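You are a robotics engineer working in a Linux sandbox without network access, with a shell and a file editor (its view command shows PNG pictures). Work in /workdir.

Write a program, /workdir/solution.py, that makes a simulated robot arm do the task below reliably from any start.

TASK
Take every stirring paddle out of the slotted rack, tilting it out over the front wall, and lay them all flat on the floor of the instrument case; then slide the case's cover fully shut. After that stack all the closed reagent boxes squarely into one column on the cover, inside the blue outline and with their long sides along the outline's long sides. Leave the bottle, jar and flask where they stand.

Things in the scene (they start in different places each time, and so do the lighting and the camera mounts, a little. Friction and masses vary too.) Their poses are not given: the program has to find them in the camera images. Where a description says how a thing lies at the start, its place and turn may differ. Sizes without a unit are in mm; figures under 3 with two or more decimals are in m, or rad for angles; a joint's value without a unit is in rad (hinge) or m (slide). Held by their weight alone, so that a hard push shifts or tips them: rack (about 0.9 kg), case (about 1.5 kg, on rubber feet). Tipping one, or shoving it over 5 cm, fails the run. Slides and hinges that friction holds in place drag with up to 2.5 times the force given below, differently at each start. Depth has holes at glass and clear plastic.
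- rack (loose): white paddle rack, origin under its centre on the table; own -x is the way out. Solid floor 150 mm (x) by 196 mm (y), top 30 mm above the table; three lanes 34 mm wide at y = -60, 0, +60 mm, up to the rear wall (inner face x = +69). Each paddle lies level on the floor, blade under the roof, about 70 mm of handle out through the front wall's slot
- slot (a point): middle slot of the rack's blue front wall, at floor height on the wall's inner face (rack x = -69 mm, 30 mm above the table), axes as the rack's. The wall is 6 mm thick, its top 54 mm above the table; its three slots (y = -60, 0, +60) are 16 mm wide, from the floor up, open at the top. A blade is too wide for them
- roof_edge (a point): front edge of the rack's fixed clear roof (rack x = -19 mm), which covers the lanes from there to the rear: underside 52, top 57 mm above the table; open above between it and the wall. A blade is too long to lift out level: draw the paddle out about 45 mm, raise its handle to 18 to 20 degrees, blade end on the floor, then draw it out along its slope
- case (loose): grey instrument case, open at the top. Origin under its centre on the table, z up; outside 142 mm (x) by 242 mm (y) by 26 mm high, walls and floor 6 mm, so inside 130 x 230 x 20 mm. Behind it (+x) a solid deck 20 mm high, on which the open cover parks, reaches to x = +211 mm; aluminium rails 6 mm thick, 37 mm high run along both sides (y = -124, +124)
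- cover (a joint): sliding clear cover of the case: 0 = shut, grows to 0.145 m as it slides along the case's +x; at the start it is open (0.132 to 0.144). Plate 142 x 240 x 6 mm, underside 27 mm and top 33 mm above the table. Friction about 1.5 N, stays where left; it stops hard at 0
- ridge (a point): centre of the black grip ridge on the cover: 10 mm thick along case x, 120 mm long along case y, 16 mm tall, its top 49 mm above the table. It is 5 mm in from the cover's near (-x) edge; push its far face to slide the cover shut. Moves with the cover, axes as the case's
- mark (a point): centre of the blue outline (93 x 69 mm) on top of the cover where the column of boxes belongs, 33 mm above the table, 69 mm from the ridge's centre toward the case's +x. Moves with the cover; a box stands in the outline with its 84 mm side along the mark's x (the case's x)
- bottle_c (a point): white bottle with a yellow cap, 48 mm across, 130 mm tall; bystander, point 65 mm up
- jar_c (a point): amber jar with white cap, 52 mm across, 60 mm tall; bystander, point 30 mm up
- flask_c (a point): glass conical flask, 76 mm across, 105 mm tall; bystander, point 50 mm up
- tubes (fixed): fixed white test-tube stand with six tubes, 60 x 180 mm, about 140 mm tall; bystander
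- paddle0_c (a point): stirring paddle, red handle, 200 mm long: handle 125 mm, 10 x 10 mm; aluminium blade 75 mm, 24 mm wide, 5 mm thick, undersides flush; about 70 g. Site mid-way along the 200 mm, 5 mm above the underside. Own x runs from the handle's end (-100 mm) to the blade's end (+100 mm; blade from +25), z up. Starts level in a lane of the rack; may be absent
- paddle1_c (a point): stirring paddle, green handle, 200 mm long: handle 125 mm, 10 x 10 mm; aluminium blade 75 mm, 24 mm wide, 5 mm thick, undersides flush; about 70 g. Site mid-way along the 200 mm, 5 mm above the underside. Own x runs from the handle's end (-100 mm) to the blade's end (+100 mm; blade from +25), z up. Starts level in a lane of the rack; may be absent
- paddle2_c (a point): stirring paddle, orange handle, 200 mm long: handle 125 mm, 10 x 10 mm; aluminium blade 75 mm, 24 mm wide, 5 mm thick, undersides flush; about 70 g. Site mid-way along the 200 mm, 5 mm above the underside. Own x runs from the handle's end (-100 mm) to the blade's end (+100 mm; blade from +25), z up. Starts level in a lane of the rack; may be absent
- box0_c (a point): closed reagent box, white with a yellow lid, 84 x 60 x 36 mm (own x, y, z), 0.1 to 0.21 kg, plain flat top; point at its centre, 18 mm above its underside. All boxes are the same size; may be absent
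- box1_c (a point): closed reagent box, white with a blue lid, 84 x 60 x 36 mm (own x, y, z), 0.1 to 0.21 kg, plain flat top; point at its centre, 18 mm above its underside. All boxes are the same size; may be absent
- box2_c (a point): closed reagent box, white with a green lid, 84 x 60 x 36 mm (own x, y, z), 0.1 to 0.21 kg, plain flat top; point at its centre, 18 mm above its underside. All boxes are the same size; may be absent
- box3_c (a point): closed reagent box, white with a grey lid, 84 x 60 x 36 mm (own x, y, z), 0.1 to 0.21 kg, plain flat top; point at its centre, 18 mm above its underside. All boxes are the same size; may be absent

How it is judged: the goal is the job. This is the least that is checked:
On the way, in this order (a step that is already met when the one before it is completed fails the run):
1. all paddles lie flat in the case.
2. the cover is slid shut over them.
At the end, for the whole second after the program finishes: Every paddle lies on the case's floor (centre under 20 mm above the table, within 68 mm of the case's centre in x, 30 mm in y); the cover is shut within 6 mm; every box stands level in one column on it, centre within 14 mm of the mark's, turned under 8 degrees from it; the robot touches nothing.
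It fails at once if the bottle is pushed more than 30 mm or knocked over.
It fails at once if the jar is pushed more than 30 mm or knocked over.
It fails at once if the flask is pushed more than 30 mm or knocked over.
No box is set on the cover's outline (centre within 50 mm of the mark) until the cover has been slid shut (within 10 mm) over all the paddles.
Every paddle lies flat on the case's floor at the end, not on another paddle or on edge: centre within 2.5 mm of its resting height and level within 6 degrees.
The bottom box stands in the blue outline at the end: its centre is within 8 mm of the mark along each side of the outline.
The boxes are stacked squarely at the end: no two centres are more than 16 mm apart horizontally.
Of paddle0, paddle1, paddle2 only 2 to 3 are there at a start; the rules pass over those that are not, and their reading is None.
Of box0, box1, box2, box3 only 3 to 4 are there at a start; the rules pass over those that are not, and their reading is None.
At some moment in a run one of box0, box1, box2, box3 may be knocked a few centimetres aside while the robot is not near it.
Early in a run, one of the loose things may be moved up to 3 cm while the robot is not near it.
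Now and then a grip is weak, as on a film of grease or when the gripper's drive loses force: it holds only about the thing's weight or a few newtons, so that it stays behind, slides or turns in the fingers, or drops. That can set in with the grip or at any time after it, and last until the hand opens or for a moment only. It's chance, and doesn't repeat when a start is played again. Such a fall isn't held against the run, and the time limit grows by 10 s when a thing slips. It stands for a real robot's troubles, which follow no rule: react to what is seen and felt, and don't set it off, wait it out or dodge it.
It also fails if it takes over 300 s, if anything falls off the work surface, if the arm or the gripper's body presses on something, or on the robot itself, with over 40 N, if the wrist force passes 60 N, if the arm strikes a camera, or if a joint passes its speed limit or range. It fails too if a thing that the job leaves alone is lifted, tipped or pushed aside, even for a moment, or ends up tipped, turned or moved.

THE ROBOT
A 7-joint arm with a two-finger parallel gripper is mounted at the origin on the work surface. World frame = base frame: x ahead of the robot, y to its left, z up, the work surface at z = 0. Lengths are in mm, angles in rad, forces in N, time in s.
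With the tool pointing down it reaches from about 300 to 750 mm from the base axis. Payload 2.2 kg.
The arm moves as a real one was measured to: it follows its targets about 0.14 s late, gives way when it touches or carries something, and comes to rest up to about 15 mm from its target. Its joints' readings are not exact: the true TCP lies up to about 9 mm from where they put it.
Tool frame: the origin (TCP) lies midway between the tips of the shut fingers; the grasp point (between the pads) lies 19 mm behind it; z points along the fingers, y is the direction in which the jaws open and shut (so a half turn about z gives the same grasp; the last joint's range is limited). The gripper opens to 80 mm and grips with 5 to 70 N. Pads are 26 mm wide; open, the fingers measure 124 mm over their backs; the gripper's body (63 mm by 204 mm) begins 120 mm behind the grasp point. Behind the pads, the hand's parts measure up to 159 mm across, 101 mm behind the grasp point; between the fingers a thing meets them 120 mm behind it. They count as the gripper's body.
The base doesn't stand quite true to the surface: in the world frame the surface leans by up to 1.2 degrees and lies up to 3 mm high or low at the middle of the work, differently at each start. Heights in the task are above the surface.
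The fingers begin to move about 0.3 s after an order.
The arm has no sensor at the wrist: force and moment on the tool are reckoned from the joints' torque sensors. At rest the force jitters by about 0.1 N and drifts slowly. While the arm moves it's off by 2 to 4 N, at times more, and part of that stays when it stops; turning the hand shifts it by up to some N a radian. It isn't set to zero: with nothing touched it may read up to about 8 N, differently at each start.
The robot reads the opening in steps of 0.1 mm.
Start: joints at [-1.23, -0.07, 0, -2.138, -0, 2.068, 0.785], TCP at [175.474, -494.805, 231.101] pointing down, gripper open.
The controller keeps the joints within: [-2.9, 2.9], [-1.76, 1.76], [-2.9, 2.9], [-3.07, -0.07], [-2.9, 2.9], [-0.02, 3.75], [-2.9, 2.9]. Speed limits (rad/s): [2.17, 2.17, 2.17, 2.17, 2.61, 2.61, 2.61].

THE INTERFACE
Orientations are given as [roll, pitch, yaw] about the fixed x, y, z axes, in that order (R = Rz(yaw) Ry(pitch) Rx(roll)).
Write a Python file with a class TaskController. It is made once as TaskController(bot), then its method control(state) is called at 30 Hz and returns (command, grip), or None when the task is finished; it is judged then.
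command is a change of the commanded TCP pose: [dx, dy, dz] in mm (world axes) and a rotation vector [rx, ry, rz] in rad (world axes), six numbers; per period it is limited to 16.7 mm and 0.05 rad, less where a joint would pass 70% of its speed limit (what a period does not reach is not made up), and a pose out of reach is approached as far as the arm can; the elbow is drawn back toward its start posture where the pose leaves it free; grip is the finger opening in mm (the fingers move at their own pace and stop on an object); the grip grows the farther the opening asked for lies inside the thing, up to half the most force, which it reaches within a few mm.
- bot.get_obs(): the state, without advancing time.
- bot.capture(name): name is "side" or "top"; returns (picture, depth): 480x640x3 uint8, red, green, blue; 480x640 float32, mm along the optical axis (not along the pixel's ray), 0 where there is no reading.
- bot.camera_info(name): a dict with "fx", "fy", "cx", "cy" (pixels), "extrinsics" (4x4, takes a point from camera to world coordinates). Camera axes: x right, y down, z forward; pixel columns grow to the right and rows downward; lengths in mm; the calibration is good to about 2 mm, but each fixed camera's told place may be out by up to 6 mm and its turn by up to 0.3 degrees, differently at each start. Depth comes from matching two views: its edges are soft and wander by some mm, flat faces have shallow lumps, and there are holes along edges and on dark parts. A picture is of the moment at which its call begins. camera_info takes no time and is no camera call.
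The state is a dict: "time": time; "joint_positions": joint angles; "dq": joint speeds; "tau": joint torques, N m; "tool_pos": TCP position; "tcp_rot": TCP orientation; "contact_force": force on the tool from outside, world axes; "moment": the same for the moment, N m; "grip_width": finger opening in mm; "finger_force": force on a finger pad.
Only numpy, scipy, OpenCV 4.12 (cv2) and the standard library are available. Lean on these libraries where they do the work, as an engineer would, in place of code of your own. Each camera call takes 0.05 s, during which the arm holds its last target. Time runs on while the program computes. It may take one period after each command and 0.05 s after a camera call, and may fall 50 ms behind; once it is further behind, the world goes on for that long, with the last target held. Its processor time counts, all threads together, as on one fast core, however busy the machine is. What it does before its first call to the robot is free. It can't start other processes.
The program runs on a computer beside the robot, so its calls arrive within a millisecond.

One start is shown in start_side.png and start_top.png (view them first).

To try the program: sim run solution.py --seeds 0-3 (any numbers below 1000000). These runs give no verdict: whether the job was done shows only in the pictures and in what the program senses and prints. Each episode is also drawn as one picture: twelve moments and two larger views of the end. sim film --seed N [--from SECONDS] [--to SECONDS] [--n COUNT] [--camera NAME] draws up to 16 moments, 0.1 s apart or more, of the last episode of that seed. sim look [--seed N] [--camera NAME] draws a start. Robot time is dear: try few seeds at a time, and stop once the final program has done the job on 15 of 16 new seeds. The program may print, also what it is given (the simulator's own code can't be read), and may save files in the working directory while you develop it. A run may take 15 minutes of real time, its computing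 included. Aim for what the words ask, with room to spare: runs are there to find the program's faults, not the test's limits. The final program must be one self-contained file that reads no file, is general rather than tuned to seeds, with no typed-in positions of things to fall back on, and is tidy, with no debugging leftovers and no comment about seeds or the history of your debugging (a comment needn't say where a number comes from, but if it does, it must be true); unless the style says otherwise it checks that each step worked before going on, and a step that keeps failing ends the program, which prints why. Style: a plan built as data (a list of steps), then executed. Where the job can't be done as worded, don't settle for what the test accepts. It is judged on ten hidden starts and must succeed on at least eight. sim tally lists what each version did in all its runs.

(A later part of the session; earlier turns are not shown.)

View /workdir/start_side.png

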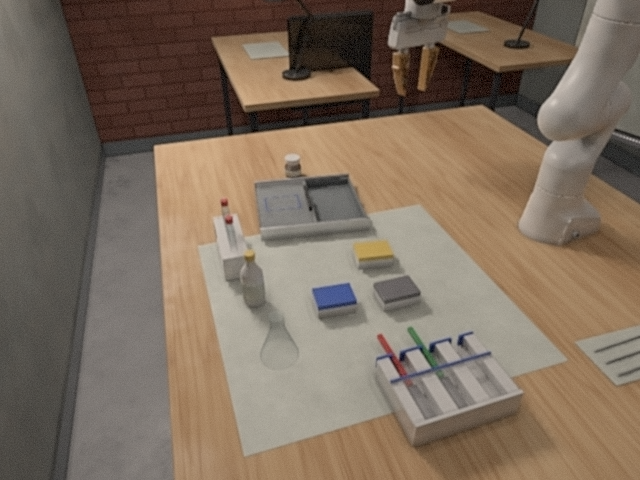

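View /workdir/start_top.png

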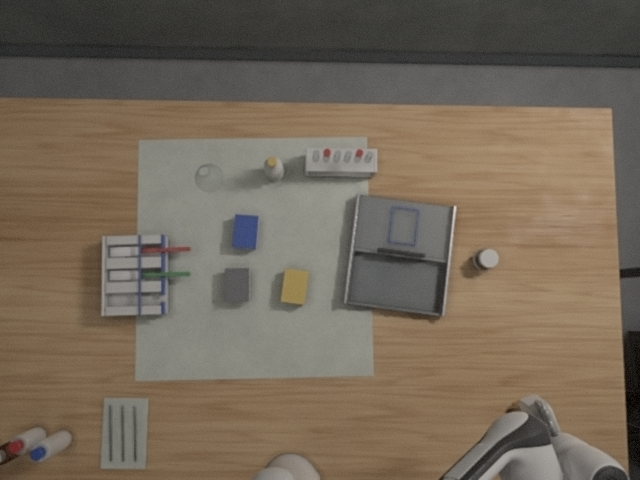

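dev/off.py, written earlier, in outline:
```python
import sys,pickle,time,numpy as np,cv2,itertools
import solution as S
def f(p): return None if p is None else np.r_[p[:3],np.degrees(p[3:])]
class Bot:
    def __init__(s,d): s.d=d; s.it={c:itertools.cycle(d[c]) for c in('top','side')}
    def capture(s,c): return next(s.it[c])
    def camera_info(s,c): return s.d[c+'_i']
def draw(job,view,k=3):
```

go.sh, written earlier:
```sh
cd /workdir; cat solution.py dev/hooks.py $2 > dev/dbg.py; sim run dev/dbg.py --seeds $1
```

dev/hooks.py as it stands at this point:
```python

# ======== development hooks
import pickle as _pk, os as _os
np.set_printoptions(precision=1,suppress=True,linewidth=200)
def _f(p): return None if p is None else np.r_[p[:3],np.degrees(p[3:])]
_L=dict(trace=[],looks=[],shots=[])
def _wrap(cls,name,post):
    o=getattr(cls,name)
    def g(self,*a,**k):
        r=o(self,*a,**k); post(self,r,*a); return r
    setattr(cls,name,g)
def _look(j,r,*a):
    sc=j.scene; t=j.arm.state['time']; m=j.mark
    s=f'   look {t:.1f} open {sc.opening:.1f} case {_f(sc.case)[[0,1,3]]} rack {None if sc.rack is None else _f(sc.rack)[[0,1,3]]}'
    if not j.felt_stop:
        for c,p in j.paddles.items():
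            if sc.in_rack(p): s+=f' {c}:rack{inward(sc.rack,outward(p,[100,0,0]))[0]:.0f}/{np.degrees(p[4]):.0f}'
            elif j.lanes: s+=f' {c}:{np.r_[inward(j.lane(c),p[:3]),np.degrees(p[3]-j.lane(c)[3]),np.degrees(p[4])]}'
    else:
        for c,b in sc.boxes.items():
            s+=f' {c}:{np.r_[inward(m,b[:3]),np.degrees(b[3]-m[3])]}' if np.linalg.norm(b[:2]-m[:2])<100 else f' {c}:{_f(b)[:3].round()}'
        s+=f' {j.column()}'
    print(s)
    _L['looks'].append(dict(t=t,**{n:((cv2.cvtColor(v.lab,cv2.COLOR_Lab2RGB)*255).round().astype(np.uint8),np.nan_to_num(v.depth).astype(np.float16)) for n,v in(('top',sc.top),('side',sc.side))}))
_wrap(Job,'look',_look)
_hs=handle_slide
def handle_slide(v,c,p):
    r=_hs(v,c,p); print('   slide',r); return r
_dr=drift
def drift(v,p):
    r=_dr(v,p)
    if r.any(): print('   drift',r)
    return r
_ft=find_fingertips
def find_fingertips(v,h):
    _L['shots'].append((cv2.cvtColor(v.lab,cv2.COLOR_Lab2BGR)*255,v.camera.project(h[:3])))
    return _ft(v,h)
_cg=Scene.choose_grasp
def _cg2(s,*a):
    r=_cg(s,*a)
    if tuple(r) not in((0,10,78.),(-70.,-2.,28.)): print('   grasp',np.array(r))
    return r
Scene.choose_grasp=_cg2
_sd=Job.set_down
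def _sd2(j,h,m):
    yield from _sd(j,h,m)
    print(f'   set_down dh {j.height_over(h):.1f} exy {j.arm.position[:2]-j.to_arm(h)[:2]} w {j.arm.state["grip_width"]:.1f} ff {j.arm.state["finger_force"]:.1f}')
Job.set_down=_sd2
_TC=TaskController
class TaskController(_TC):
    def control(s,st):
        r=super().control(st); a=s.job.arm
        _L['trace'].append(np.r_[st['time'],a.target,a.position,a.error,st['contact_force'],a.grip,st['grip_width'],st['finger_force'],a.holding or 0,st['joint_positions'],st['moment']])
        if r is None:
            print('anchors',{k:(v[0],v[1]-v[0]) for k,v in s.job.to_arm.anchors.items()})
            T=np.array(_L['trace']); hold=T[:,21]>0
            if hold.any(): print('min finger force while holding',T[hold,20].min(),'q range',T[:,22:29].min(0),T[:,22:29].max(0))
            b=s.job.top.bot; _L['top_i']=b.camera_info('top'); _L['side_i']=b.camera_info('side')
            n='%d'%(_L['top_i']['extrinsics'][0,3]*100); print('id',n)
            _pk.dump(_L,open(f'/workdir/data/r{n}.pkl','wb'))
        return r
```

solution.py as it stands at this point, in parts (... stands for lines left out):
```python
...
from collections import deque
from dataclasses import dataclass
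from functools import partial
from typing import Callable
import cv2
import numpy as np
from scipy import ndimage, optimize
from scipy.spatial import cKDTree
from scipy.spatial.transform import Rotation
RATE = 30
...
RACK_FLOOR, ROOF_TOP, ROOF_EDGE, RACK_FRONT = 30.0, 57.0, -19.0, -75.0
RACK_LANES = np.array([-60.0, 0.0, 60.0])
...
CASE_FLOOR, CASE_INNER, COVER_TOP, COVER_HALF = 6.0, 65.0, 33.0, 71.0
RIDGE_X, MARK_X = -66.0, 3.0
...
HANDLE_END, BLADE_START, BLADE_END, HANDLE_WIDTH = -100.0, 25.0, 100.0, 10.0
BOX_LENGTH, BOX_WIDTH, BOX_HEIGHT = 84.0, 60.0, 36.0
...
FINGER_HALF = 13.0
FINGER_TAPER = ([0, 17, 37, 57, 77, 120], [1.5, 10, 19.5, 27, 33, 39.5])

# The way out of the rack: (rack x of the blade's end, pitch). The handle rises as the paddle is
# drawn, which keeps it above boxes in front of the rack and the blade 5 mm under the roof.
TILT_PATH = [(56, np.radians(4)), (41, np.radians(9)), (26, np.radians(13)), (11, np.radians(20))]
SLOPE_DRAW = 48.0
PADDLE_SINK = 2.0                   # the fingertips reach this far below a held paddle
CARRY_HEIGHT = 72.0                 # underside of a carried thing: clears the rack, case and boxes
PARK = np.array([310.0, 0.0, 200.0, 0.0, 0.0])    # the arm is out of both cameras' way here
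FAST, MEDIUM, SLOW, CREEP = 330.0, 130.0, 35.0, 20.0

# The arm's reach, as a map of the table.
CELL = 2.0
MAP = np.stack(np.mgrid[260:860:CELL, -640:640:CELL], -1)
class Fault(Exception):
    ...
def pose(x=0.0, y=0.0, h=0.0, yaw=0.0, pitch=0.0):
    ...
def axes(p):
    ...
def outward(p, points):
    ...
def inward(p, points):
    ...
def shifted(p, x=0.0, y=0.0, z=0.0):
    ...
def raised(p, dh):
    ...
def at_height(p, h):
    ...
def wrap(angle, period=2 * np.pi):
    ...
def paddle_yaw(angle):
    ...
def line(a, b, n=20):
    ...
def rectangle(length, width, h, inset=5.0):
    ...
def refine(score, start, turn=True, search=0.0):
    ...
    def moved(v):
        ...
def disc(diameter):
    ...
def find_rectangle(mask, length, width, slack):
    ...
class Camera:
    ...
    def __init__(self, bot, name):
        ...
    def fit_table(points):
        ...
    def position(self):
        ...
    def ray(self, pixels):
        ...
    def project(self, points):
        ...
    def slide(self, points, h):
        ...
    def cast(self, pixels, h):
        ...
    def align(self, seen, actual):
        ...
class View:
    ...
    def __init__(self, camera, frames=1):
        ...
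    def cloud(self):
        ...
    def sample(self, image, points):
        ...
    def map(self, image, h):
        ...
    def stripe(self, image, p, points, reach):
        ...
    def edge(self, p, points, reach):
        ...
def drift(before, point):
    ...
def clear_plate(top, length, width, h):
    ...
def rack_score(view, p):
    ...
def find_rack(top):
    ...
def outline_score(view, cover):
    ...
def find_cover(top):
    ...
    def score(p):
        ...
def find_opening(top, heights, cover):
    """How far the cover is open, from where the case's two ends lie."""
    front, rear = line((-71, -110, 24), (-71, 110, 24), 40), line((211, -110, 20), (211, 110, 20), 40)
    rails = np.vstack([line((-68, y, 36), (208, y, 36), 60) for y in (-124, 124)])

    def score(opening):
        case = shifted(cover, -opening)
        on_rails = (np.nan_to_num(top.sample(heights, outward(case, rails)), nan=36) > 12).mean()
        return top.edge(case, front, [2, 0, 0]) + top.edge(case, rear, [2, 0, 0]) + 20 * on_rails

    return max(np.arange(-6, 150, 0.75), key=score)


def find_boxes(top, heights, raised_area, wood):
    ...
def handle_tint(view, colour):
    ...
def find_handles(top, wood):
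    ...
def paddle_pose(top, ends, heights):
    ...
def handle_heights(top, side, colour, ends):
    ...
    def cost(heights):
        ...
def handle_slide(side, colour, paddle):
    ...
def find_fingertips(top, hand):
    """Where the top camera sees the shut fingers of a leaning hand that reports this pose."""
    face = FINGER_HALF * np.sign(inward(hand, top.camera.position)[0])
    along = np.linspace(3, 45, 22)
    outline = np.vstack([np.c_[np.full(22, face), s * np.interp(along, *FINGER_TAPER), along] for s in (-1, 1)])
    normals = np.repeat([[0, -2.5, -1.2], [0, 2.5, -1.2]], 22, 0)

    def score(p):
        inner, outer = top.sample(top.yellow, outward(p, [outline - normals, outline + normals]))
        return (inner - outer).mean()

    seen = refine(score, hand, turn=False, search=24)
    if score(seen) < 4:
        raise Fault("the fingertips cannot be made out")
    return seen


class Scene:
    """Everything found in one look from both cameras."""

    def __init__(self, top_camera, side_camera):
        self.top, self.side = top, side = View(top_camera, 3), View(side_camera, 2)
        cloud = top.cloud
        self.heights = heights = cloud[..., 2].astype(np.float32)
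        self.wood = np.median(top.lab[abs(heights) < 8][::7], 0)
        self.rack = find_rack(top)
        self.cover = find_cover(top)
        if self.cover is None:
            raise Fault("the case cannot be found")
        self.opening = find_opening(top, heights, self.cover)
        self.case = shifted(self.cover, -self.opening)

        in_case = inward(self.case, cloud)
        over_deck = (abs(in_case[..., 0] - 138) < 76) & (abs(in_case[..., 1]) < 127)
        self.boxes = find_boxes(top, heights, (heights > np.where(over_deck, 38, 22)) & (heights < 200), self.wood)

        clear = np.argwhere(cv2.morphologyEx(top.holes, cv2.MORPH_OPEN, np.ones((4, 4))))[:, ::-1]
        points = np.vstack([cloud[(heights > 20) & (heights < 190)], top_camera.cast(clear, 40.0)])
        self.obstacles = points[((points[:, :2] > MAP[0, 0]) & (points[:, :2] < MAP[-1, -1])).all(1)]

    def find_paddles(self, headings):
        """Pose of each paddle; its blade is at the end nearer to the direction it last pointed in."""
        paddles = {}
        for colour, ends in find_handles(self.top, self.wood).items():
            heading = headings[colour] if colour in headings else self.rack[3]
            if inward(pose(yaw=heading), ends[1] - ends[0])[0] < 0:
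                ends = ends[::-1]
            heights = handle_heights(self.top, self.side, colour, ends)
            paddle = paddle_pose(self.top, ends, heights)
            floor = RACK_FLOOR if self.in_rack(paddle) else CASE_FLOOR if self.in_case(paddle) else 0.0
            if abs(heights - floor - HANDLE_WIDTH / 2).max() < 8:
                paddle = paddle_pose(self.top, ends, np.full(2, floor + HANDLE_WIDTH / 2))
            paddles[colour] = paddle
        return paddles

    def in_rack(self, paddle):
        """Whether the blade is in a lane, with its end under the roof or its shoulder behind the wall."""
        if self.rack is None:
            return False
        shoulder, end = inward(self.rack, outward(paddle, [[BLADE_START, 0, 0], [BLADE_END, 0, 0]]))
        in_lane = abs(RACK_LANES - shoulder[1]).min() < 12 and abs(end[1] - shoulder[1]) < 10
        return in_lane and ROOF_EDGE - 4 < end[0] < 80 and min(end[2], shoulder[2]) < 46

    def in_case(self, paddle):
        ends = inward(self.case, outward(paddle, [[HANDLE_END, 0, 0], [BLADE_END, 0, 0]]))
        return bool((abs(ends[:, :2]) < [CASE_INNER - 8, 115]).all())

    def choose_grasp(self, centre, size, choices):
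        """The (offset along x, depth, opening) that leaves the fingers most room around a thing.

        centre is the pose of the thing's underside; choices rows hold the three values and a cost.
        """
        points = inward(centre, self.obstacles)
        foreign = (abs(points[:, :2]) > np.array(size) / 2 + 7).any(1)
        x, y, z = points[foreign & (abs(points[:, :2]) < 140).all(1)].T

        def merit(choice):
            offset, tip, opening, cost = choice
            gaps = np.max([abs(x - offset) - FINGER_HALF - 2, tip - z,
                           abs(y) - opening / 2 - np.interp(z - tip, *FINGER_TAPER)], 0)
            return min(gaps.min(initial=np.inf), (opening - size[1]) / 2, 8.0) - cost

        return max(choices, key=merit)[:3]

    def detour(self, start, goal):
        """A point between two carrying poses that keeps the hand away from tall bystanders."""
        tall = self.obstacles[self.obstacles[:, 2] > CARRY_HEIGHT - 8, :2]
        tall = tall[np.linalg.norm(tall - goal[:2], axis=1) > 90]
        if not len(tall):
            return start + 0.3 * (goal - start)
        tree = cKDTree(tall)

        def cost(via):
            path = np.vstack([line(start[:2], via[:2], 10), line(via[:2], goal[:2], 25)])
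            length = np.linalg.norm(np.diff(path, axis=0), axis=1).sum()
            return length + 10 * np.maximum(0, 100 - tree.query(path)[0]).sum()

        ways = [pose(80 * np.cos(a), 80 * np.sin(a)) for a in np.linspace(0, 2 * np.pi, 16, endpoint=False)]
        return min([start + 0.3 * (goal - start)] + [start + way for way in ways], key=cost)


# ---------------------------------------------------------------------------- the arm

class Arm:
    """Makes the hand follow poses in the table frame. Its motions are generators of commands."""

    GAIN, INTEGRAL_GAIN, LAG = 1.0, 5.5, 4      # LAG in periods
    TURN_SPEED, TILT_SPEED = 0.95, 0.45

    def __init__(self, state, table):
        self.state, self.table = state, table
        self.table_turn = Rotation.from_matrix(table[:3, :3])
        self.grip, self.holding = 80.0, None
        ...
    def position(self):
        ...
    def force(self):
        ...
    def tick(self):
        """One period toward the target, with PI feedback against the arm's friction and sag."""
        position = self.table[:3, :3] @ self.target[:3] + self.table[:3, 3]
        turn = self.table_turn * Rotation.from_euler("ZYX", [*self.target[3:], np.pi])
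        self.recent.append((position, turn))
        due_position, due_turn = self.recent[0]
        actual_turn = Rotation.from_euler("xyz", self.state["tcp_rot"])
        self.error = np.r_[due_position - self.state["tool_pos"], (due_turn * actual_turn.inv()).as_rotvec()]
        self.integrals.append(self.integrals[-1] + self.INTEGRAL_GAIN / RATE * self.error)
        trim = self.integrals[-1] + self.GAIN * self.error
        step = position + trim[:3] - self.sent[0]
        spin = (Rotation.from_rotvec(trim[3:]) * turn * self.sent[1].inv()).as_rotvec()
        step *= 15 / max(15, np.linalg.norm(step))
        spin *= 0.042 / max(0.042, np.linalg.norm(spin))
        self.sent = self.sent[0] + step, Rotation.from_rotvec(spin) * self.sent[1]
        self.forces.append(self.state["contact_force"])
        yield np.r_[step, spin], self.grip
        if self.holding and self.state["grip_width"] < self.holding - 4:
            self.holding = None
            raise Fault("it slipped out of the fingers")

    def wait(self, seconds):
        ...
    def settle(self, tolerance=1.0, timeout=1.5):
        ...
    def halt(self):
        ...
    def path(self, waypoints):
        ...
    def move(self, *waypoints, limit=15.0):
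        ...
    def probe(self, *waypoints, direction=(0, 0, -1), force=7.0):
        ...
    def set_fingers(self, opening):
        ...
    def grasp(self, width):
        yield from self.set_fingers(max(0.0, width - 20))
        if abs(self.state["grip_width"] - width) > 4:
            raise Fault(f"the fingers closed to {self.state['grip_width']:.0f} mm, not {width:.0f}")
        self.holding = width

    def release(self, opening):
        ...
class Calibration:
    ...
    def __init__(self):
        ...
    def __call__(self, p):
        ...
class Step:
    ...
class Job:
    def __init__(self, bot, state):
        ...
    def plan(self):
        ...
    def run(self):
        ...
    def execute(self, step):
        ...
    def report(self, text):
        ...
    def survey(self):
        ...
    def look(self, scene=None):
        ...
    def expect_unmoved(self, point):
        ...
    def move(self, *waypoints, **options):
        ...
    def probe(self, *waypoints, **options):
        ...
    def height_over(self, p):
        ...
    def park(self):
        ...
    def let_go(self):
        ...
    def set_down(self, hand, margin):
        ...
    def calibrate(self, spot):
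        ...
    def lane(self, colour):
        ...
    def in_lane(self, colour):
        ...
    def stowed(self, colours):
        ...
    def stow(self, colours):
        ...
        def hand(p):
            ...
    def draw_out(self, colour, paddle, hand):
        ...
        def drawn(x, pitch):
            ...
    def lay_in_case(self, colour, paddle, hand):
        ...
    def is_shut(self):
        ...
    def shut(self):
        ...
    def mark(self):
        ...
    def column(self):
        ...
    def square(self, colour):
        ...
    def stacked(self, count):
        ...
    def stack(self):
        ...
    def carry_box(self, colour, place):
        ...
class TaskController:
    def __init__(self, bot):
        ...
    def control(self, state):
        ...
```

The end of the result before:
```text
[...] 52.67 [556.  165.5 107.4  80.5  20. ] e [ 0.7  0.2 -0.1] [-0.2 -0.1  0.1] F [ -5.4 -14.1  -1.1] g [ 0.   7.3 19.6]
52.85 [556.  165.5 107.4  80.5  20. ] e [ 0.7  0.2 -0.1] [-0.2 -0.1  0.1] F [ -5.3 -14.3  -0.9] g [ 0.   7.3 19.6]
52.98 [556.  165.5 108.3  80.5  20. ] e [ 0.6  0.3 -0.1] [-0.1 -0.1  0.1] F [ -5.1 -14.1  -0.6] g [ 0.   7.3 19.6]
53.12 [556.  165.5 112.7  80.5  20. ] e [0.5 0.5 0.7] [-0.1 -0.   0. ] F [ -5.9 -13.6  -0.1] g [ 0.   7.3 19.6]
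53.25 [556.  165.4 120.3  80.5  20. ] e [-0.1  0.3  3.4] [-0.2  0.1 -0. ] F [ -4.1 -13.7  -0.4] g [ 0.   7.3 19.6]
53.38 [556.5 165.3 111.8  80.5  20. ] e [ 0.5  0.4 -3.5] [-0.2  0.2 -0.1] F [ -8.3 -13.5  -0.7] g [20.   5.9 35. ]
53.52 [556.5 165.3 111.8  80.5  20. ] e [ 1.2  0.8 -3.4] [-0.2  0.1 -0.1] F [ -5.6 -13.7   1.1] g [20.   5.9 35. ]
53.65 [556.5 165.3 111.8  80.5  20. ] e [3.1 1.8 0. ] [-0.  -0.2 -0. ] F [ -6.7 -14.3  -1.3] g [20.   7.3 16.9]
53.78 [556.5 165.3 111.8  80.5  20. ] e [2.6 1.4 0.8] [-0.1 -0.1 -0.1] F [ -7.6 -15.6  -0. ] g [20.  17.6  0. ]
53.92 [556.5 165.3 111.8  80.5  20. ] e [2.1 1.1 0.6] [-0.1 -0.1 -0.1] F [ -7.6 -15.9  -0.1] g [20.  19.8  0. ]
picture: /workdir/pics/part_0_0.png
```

```bash
cd /workdir; python3 - <<'E'
s=open('solution.py').read()
s=s.replace('''        return top.edge(case, front, [2, 0, 0]) + top.edge(case, rear, [2, 0, 0]) + 20 * on_rails
''','''        inner, outer = top.sample(top.lab, outward(case, [ends - reach, ends + reach]))
        return np.linalg.norm((outer - inner) * [0.15, 1, 1], axis=1).mean() + 40 * on_rails
''')
s=s.replace('''    front, rear = line((-71, -110, 24), (-71, 110, 24), 40), line((211, -110, 20), (211, 110, 20), 40)
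''','''    ends = np.vstack([line((x, -110, h), (x, 110, h), 40) for x, h in ((-71, 24), (211, 20))])
    reach = np.sign(ends) * [3, 0, 0]
''')
s=s.replace("""self.state["grip_width"] < self.holding - 4:""","""self.state["grip_width"] < self.holding - self.GIVE:""")
s=s.replace("""        if abs(self.state["grip_width"] - width) > 4:""","""        if abs(self.state["grip_width"] - width) > self.GIVE:""")
s=s.replace("""    GAIN, INTEGRAL_GAIN, LAG = 1.0, 5.5, 4      # LAG in periods
""","""    GAIN, INTEGRAL_GAIN, LAG = 0.85, 5.0, 4     # LAG in periods
    GIVE = 7.5                                  # the soft fingers read less than what they hold
""")
s=s.replace("PADDLE_SINK = 2.0 ","PADDLE_SINK = 4.0 ")
open('solution.py','w').write(s)
h=open('dev/hooks.py').read().replace("(-70.,-2.,28.)","(-70.,-PADDLE_SINK,28.)");open('dev/hooks.py','w').write(h)
E
cat > dev/rep.py <<'E'
import sys,pickle,numpy as np,cv2
sys.path.insert(0,'/workdir/dev')
from off import S,f,draw
class Bot:
    def __init__(s,d): s.d=d; s.k=0
    def capture(s,c): a,b=s.d['looks'][s.k][c]; return a,b.astype('f')
    def camera_info(s,c): return s.d[c+'_i']
st=pickle.load(open('/workdir/data/s0.pkl','rb'))['st']
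def load(n):
    d=pickle.load(open(f'/workdir/data/r{n}.pkl','rb')); b=Bot(d); j=S.Job(b,st); j.survey(); return d,b,j
if __name__=='__main__':
    d,b,j=load(sys.argv[1]); T=[]
    for b.k in range(len(d['looks'])):
        j.look(); sc=j.scene
        print(b.k,'%.1f'%d['looks'][b.k]['t'],'open',sc.opening,f(sc.case),{c:f(x) for c,x in sc.boxes.items()},{c:f(x) for c,x in j.paddles.items()})
        if str(b.k) in sys.argv[2:]: T.append(np.hstack([draw(j,sc.top)[420:1050,240:1500],draw(j,sc.side,2)[240:870,380:1080]]))
    if T: cv2.imwrite('/workdir/pics/a.png',np.vstack(T))
E
python3 dev/rep.py 43031 | cut -c1-70; python3 dev/off.py | grep -o 'open [0-9.]*'; sh dev/go.sh 0-1
```

```text
0 0.4 open 144.0 [ 465.3 -273.5    0.     3.5    0. ] {'yellow': array
1 22.4 open 144.0 [ 465.3 -273.4    0.     3.5    0. ] {'yellow': arra
2 42.4 open 142.5 [ 466.7 -273.4    0.     3.5    0. ] {'yellow': arra
3 56.9 open 143.25 [ 466.  -273.6    0.     3.5    0. ] {'yellow': arr
4 66.7 open 144.0 [ 465.3 -273.8    0.     3.6    0. ] {'yellow': arra
5 76.1 open 142.5 [ 466.8 -273.3    0.     3.5    0. ] {'yellow': arra
6 85.5 open 144.0 [ 465.3 -273.2    0.     3.4    0. ] {'yellow': arra
7 94.9 open 142.5 [ 466.7 -273.     0.     3.4    0. ] {'yellow': arra
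open 142.5
open 142.5
open 139.5
open 144.75
open 147.75
open 136.5
open 144.0
open 146.25
seed 0: ran (109.61 s, 1.21 s of it while the program computed)
  peaks (forces smoothed over 0.04 s; joint_speed as a share of its limit): {'wrist_N': 9.83, 'joint_speed': 0.69}
  printed:
       look 0.4 open 141.0 case [ 468.3 -273.1    3.5] rack [588.6 366.4  80.9] red:rack66/-0 green:rack59/-0
      10.8 s  calibrate at the case: done
       look 22.5 open 143.2 case [ 466.2 -273.4    3.5] rack [588.3 366.6  81.1] red:rack66/-0 green:rack58/-0
      22.5 s  calibrate at the rack: done
       slide -2.0
       slide -3.0
       set_down dh 0.2 exy [ 0.9 -0.6] w 7.6 ff 40.4
       look 42.5 open 143.2 case [ 466.  -273.5    3.5] rack [588.7 366.5  80.9] red:[-2.4 -0.2  0.  -0.5 -0. ] green:rack58/-0
      42.5 s  stow the red paddle: done
       slide -2.0
       slide -4.0
       set_down dh 0.0 exy [ 1.  -0.2] w 7.6 ff 40.4
       look 62.3 open 143.2 case [ 466.2 -273.4    3.5] rack [588.9 366.4  80.9] red:[-3.1  0.   0.  -0.6 -0. ] green:[-1.9  0.4  0.  -0.1 -0. ]
      62.3 s  stow the green paddle: done
      73.2 s  shut the cover: the cover's stop was not felt
       look 76.2 open 5.2 case [ 448.2 -275.     3.7] rack [588.7 366.4  81. ] red:[-2.5 -1.   0.  -0.2 -0. ]
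      83.8 s  shut the cover: the cover's stop was not felt
       look 86.8 open 4.5 case [ 430.4 -275.9    3.9] rack [588.7 366.5  81.1]
      94.4 s  shut the cover: the cover's stop was not felt
       look 97.4 open 3.0 case [ 415.  -276.3    3.5] rack [588.8 366.3  80.9]
     104.9 s  shut the cover: the cover's stop was not felt
       look 108.0 open 3.0 case [ 398.9 -278.1    3.7] rack [588.8 366.4  81. ]
     108.0 s  giving up: 'shut the cover' failed 4 times, last because the cover's stop was not felt
    anchors {'case': (array([ 467.1, -225.6,   60.8]), array([-5.4, -7.9,  4. ])), 'rack': (array([555.2, 379.3,  85.3]), array([-0.6, -8.8,  3.5]))}
    min finger force while holding 34.95961010456085 q range [-1.2 -0.8 -0.4 -2.8 -0.4  1.6 -1.7] [ 0.6  0.8  0.4 -1.2  0.5  2.6  0.8]
    id 43031
seed 1: ran (185.61 s, 2.24 s of it while the program computed)
  peaks (forces smoothed over 0.04 s; joint_speed as a share of its limit): {'wrist_N': 10.91, 'joint_speed': 0.76}
  printed:
       look 0.4 open 138.8 case [ 515.7 -229.3   -1.8] rack [542.7 353.   91.8] red:rack59/-0 green:rack65/-0
      11.0 s  calibrate at the case: done
       look 22.6 open 142.5 case [ 512.2 -229.6   -1.5] rack [543.1 353.1  91.6] red:rack60/-0 green:rack65/-0
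      22.6 s  calibrate at the rack: done
       slide -4.0
       slide -5.0
       set_down dh 0.2 exy [ 0.9 -0.5] w 7.6 ff 41.1
       look 42.4 open 139.5 case [ 515.2 -229.7   -1.5] rack [543.5 353.2  91.6] red:[-3.4  4.2  0.   0.4 -0. ] green:rack64/-0
      42.4 s  stow the red paddle: done
       slide -6.0
       slide -4.0
       set_down dh -0.2 exy [ 1.1 -0.2] w 7.6 ff 41.5
       look 62.3 open 141.8 case [ 512.9 -229.7   -1.5] rack [543.2 353.   91.8] red:[-3.3  1.9  0.   0.4 -0. ] green:[-2.  -0.7  0.   0.4 -0. ]
      62.3 s  stow the green paddle: done
      73.1 s  shut the cover: the cover's stop was not felt
       look 76.1 open 6.0 case [ 493.3 -229.2   -1.4] rack [543.2 353.1  91.9]
      83.7 s  shut the cover: the cover's stop was not felt
       look 86.6 open 6.0 case [ 473.7 -228.5   -1.6] rack [543.3 353.2  91.7]
       look 95.9 open 4.5 case [ 475.  -228.6   -1.5] rack [543.5 353.1  91.7] yellow:[434.  20.  36.] blue:[581.  95.  36.] green:[659.  27.  36.] grey:[438. 168.  36.] (None, 0, False)
     103.4 s  shut the cover: the cover's stop was not felt
       look 106.3 open 3.8 case [ 458.1 -228.1   -1.5] rack [543.3 353.   91.8] yellow:[434.  20.  36.] blue:[581.  95.  36.] green:[659.  27.  36.] grey:[438. 168.  36.] (None, 0, False)
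     106.3 s  shut the cover: done
       set_down dh 0.6 exy [-0.1  0. ] w 58.1 ff 35.0
       look 120.7 open 3.8 case [ 458.1 -228.    -1.4] rack [543.5 353.1  91.7] yellow:[-1.6 -0.1 36.3 -0.1] blue:[582.  95.  36.] green:[659.  27.  36.] grey:[438. 168.  36.] ('yellow', 1, np.False_)
     120.7 s  stack box 1: done
       set_down dh -1.4 exy [-0.2  0.2] w 58.1 ff 35.0
       look 135.1 open 4.5 case [ 457.5 -227.9   -1.4] rack [543.4 353.1  91.7] blue:[582.  95.  36.] green:[ 0.1 -0.  73.2  0.1] grey:[438. 168.  36.] ('green', 2, np.False_)
     135.1 s  stack box 2: done
       grasp [24. 10. 78.]
       set_down dh -0.5 exy [ 1.5 -0.7] w 58.1 ff 35.0
       look 149.5 open 5.2 case [ 456.9 -227.9   -1.5] rack [543.5 353.2  91.6] blue:[ -2.    0.3 109.3  -0.8] grey:[438. 169.  36.] ('blue', 3, np.False_)
     149.5 s  stack box 3: done
       drift [ 40.1 -12.9   0.    0.    0. ]
     151.4 s  stack box 4: the target has moved
       look 154.0 open 5.2 case [ 456.7 -227.9   -1.5] rack [543.2 353.1  91.8] blue:[ -2.    0.2 108.9  -0.9] grey:[438. 168.  36.] ('blue', 3, np.False_)
       drift [ 40.1 -12.9   0.    0.    0. ]
     155.9 s  stack box 4: the target has moved
       look 159.1 open 4.5 case [ 457.5 -228.    -1.4] rack [543.6 353.2  91.6] blue:[ -2.    0.1 108.3  -1. ] grey:[438. 168.  36.] ('blue', 3, np.False_)
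       drift [ 38.1 -12.3   0.    0.    0. ]
     160.9 s  stack box 4: the target has moved
       look 164.2 open 5.2 case [ 456.7 -228.    -1.4] rack [543.4 353.2  91.7] blue:[ -1.8   0.2 108.   -0.7] grey:[438. 168.  36.] ('blue', 3, np.False_)
       drift [ 38.1 -12.3   0.    0.    0. ]
     166.0 s  stack box 4: the target has moved
       look 169.0 open 4.5 case [ 457.5 -228.    -1.4] rack [543.3 353.   91.8] blue:[ -2.    0.2 108.2  -0.6] grey:[438. 169.  36.] ('blue', 3, np.False_)
       drift [ 38.1 -12.3   0.    0.    0. ]
     170.9 s  stack box 4: the target has moved
       look 174.2 open 4.5 case [ 457.5 -227.9   -1.7] rack [543.5 353.2  91.6] blue:[ -1.9  -0.  107.8  -0.6] grey:[438. 168.  36.] ('blue', 3, np.False_)
       drift [ 38.1 -12.3   0.    0.    0. ]
     176.1 s  stack box 4: the target has moved
       look 179.4 open 3.8 case [ 458.2 -227.9   -1.6] rack [543.3 353.1  91.7] blue:[ -1.9   0.2 108.5  -0.5] grey:[438. 168.  36.] ('blue', 3, np.False_)
       drift [ 38.1 -12.3   0.    0.    0. ]
     181.2 s  stack box 4: the target has moved
       look 183.9 open 4.5 case [ 457.4 -227.9   -1.5] rack [543.4 353.1  91.7] blue:[ -2.    0.2 109.   -0.7] grey:[438. 168.  36.] ('blue', 3, np.False_)
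     183.9 s  giving up: 'stack box 4' failed 7 times, last because the target has moved
    anchors {'case': (array([ 509.9, -172.5,   58.2]), array([  3. , -16.6,   6.6])), 'rack': (array([505.4, 357.8,  87. ]), array([ 10.3, -15.7,   4.2]))}
    min finger force while holding 34.946196377277374 q range [-1.2 -0.8 -0.3 -2.8 -0.4  1.7 -1.6] [ 0.7  0.6  0.3 -1.4  0.5  2.7  1.4]
    id 43791
seed 0 drawn, picture: /workdir/pics/film_13_0.png
seed 1 drawn, picture: /workdir/pics/film_13_1.png
2 run
```

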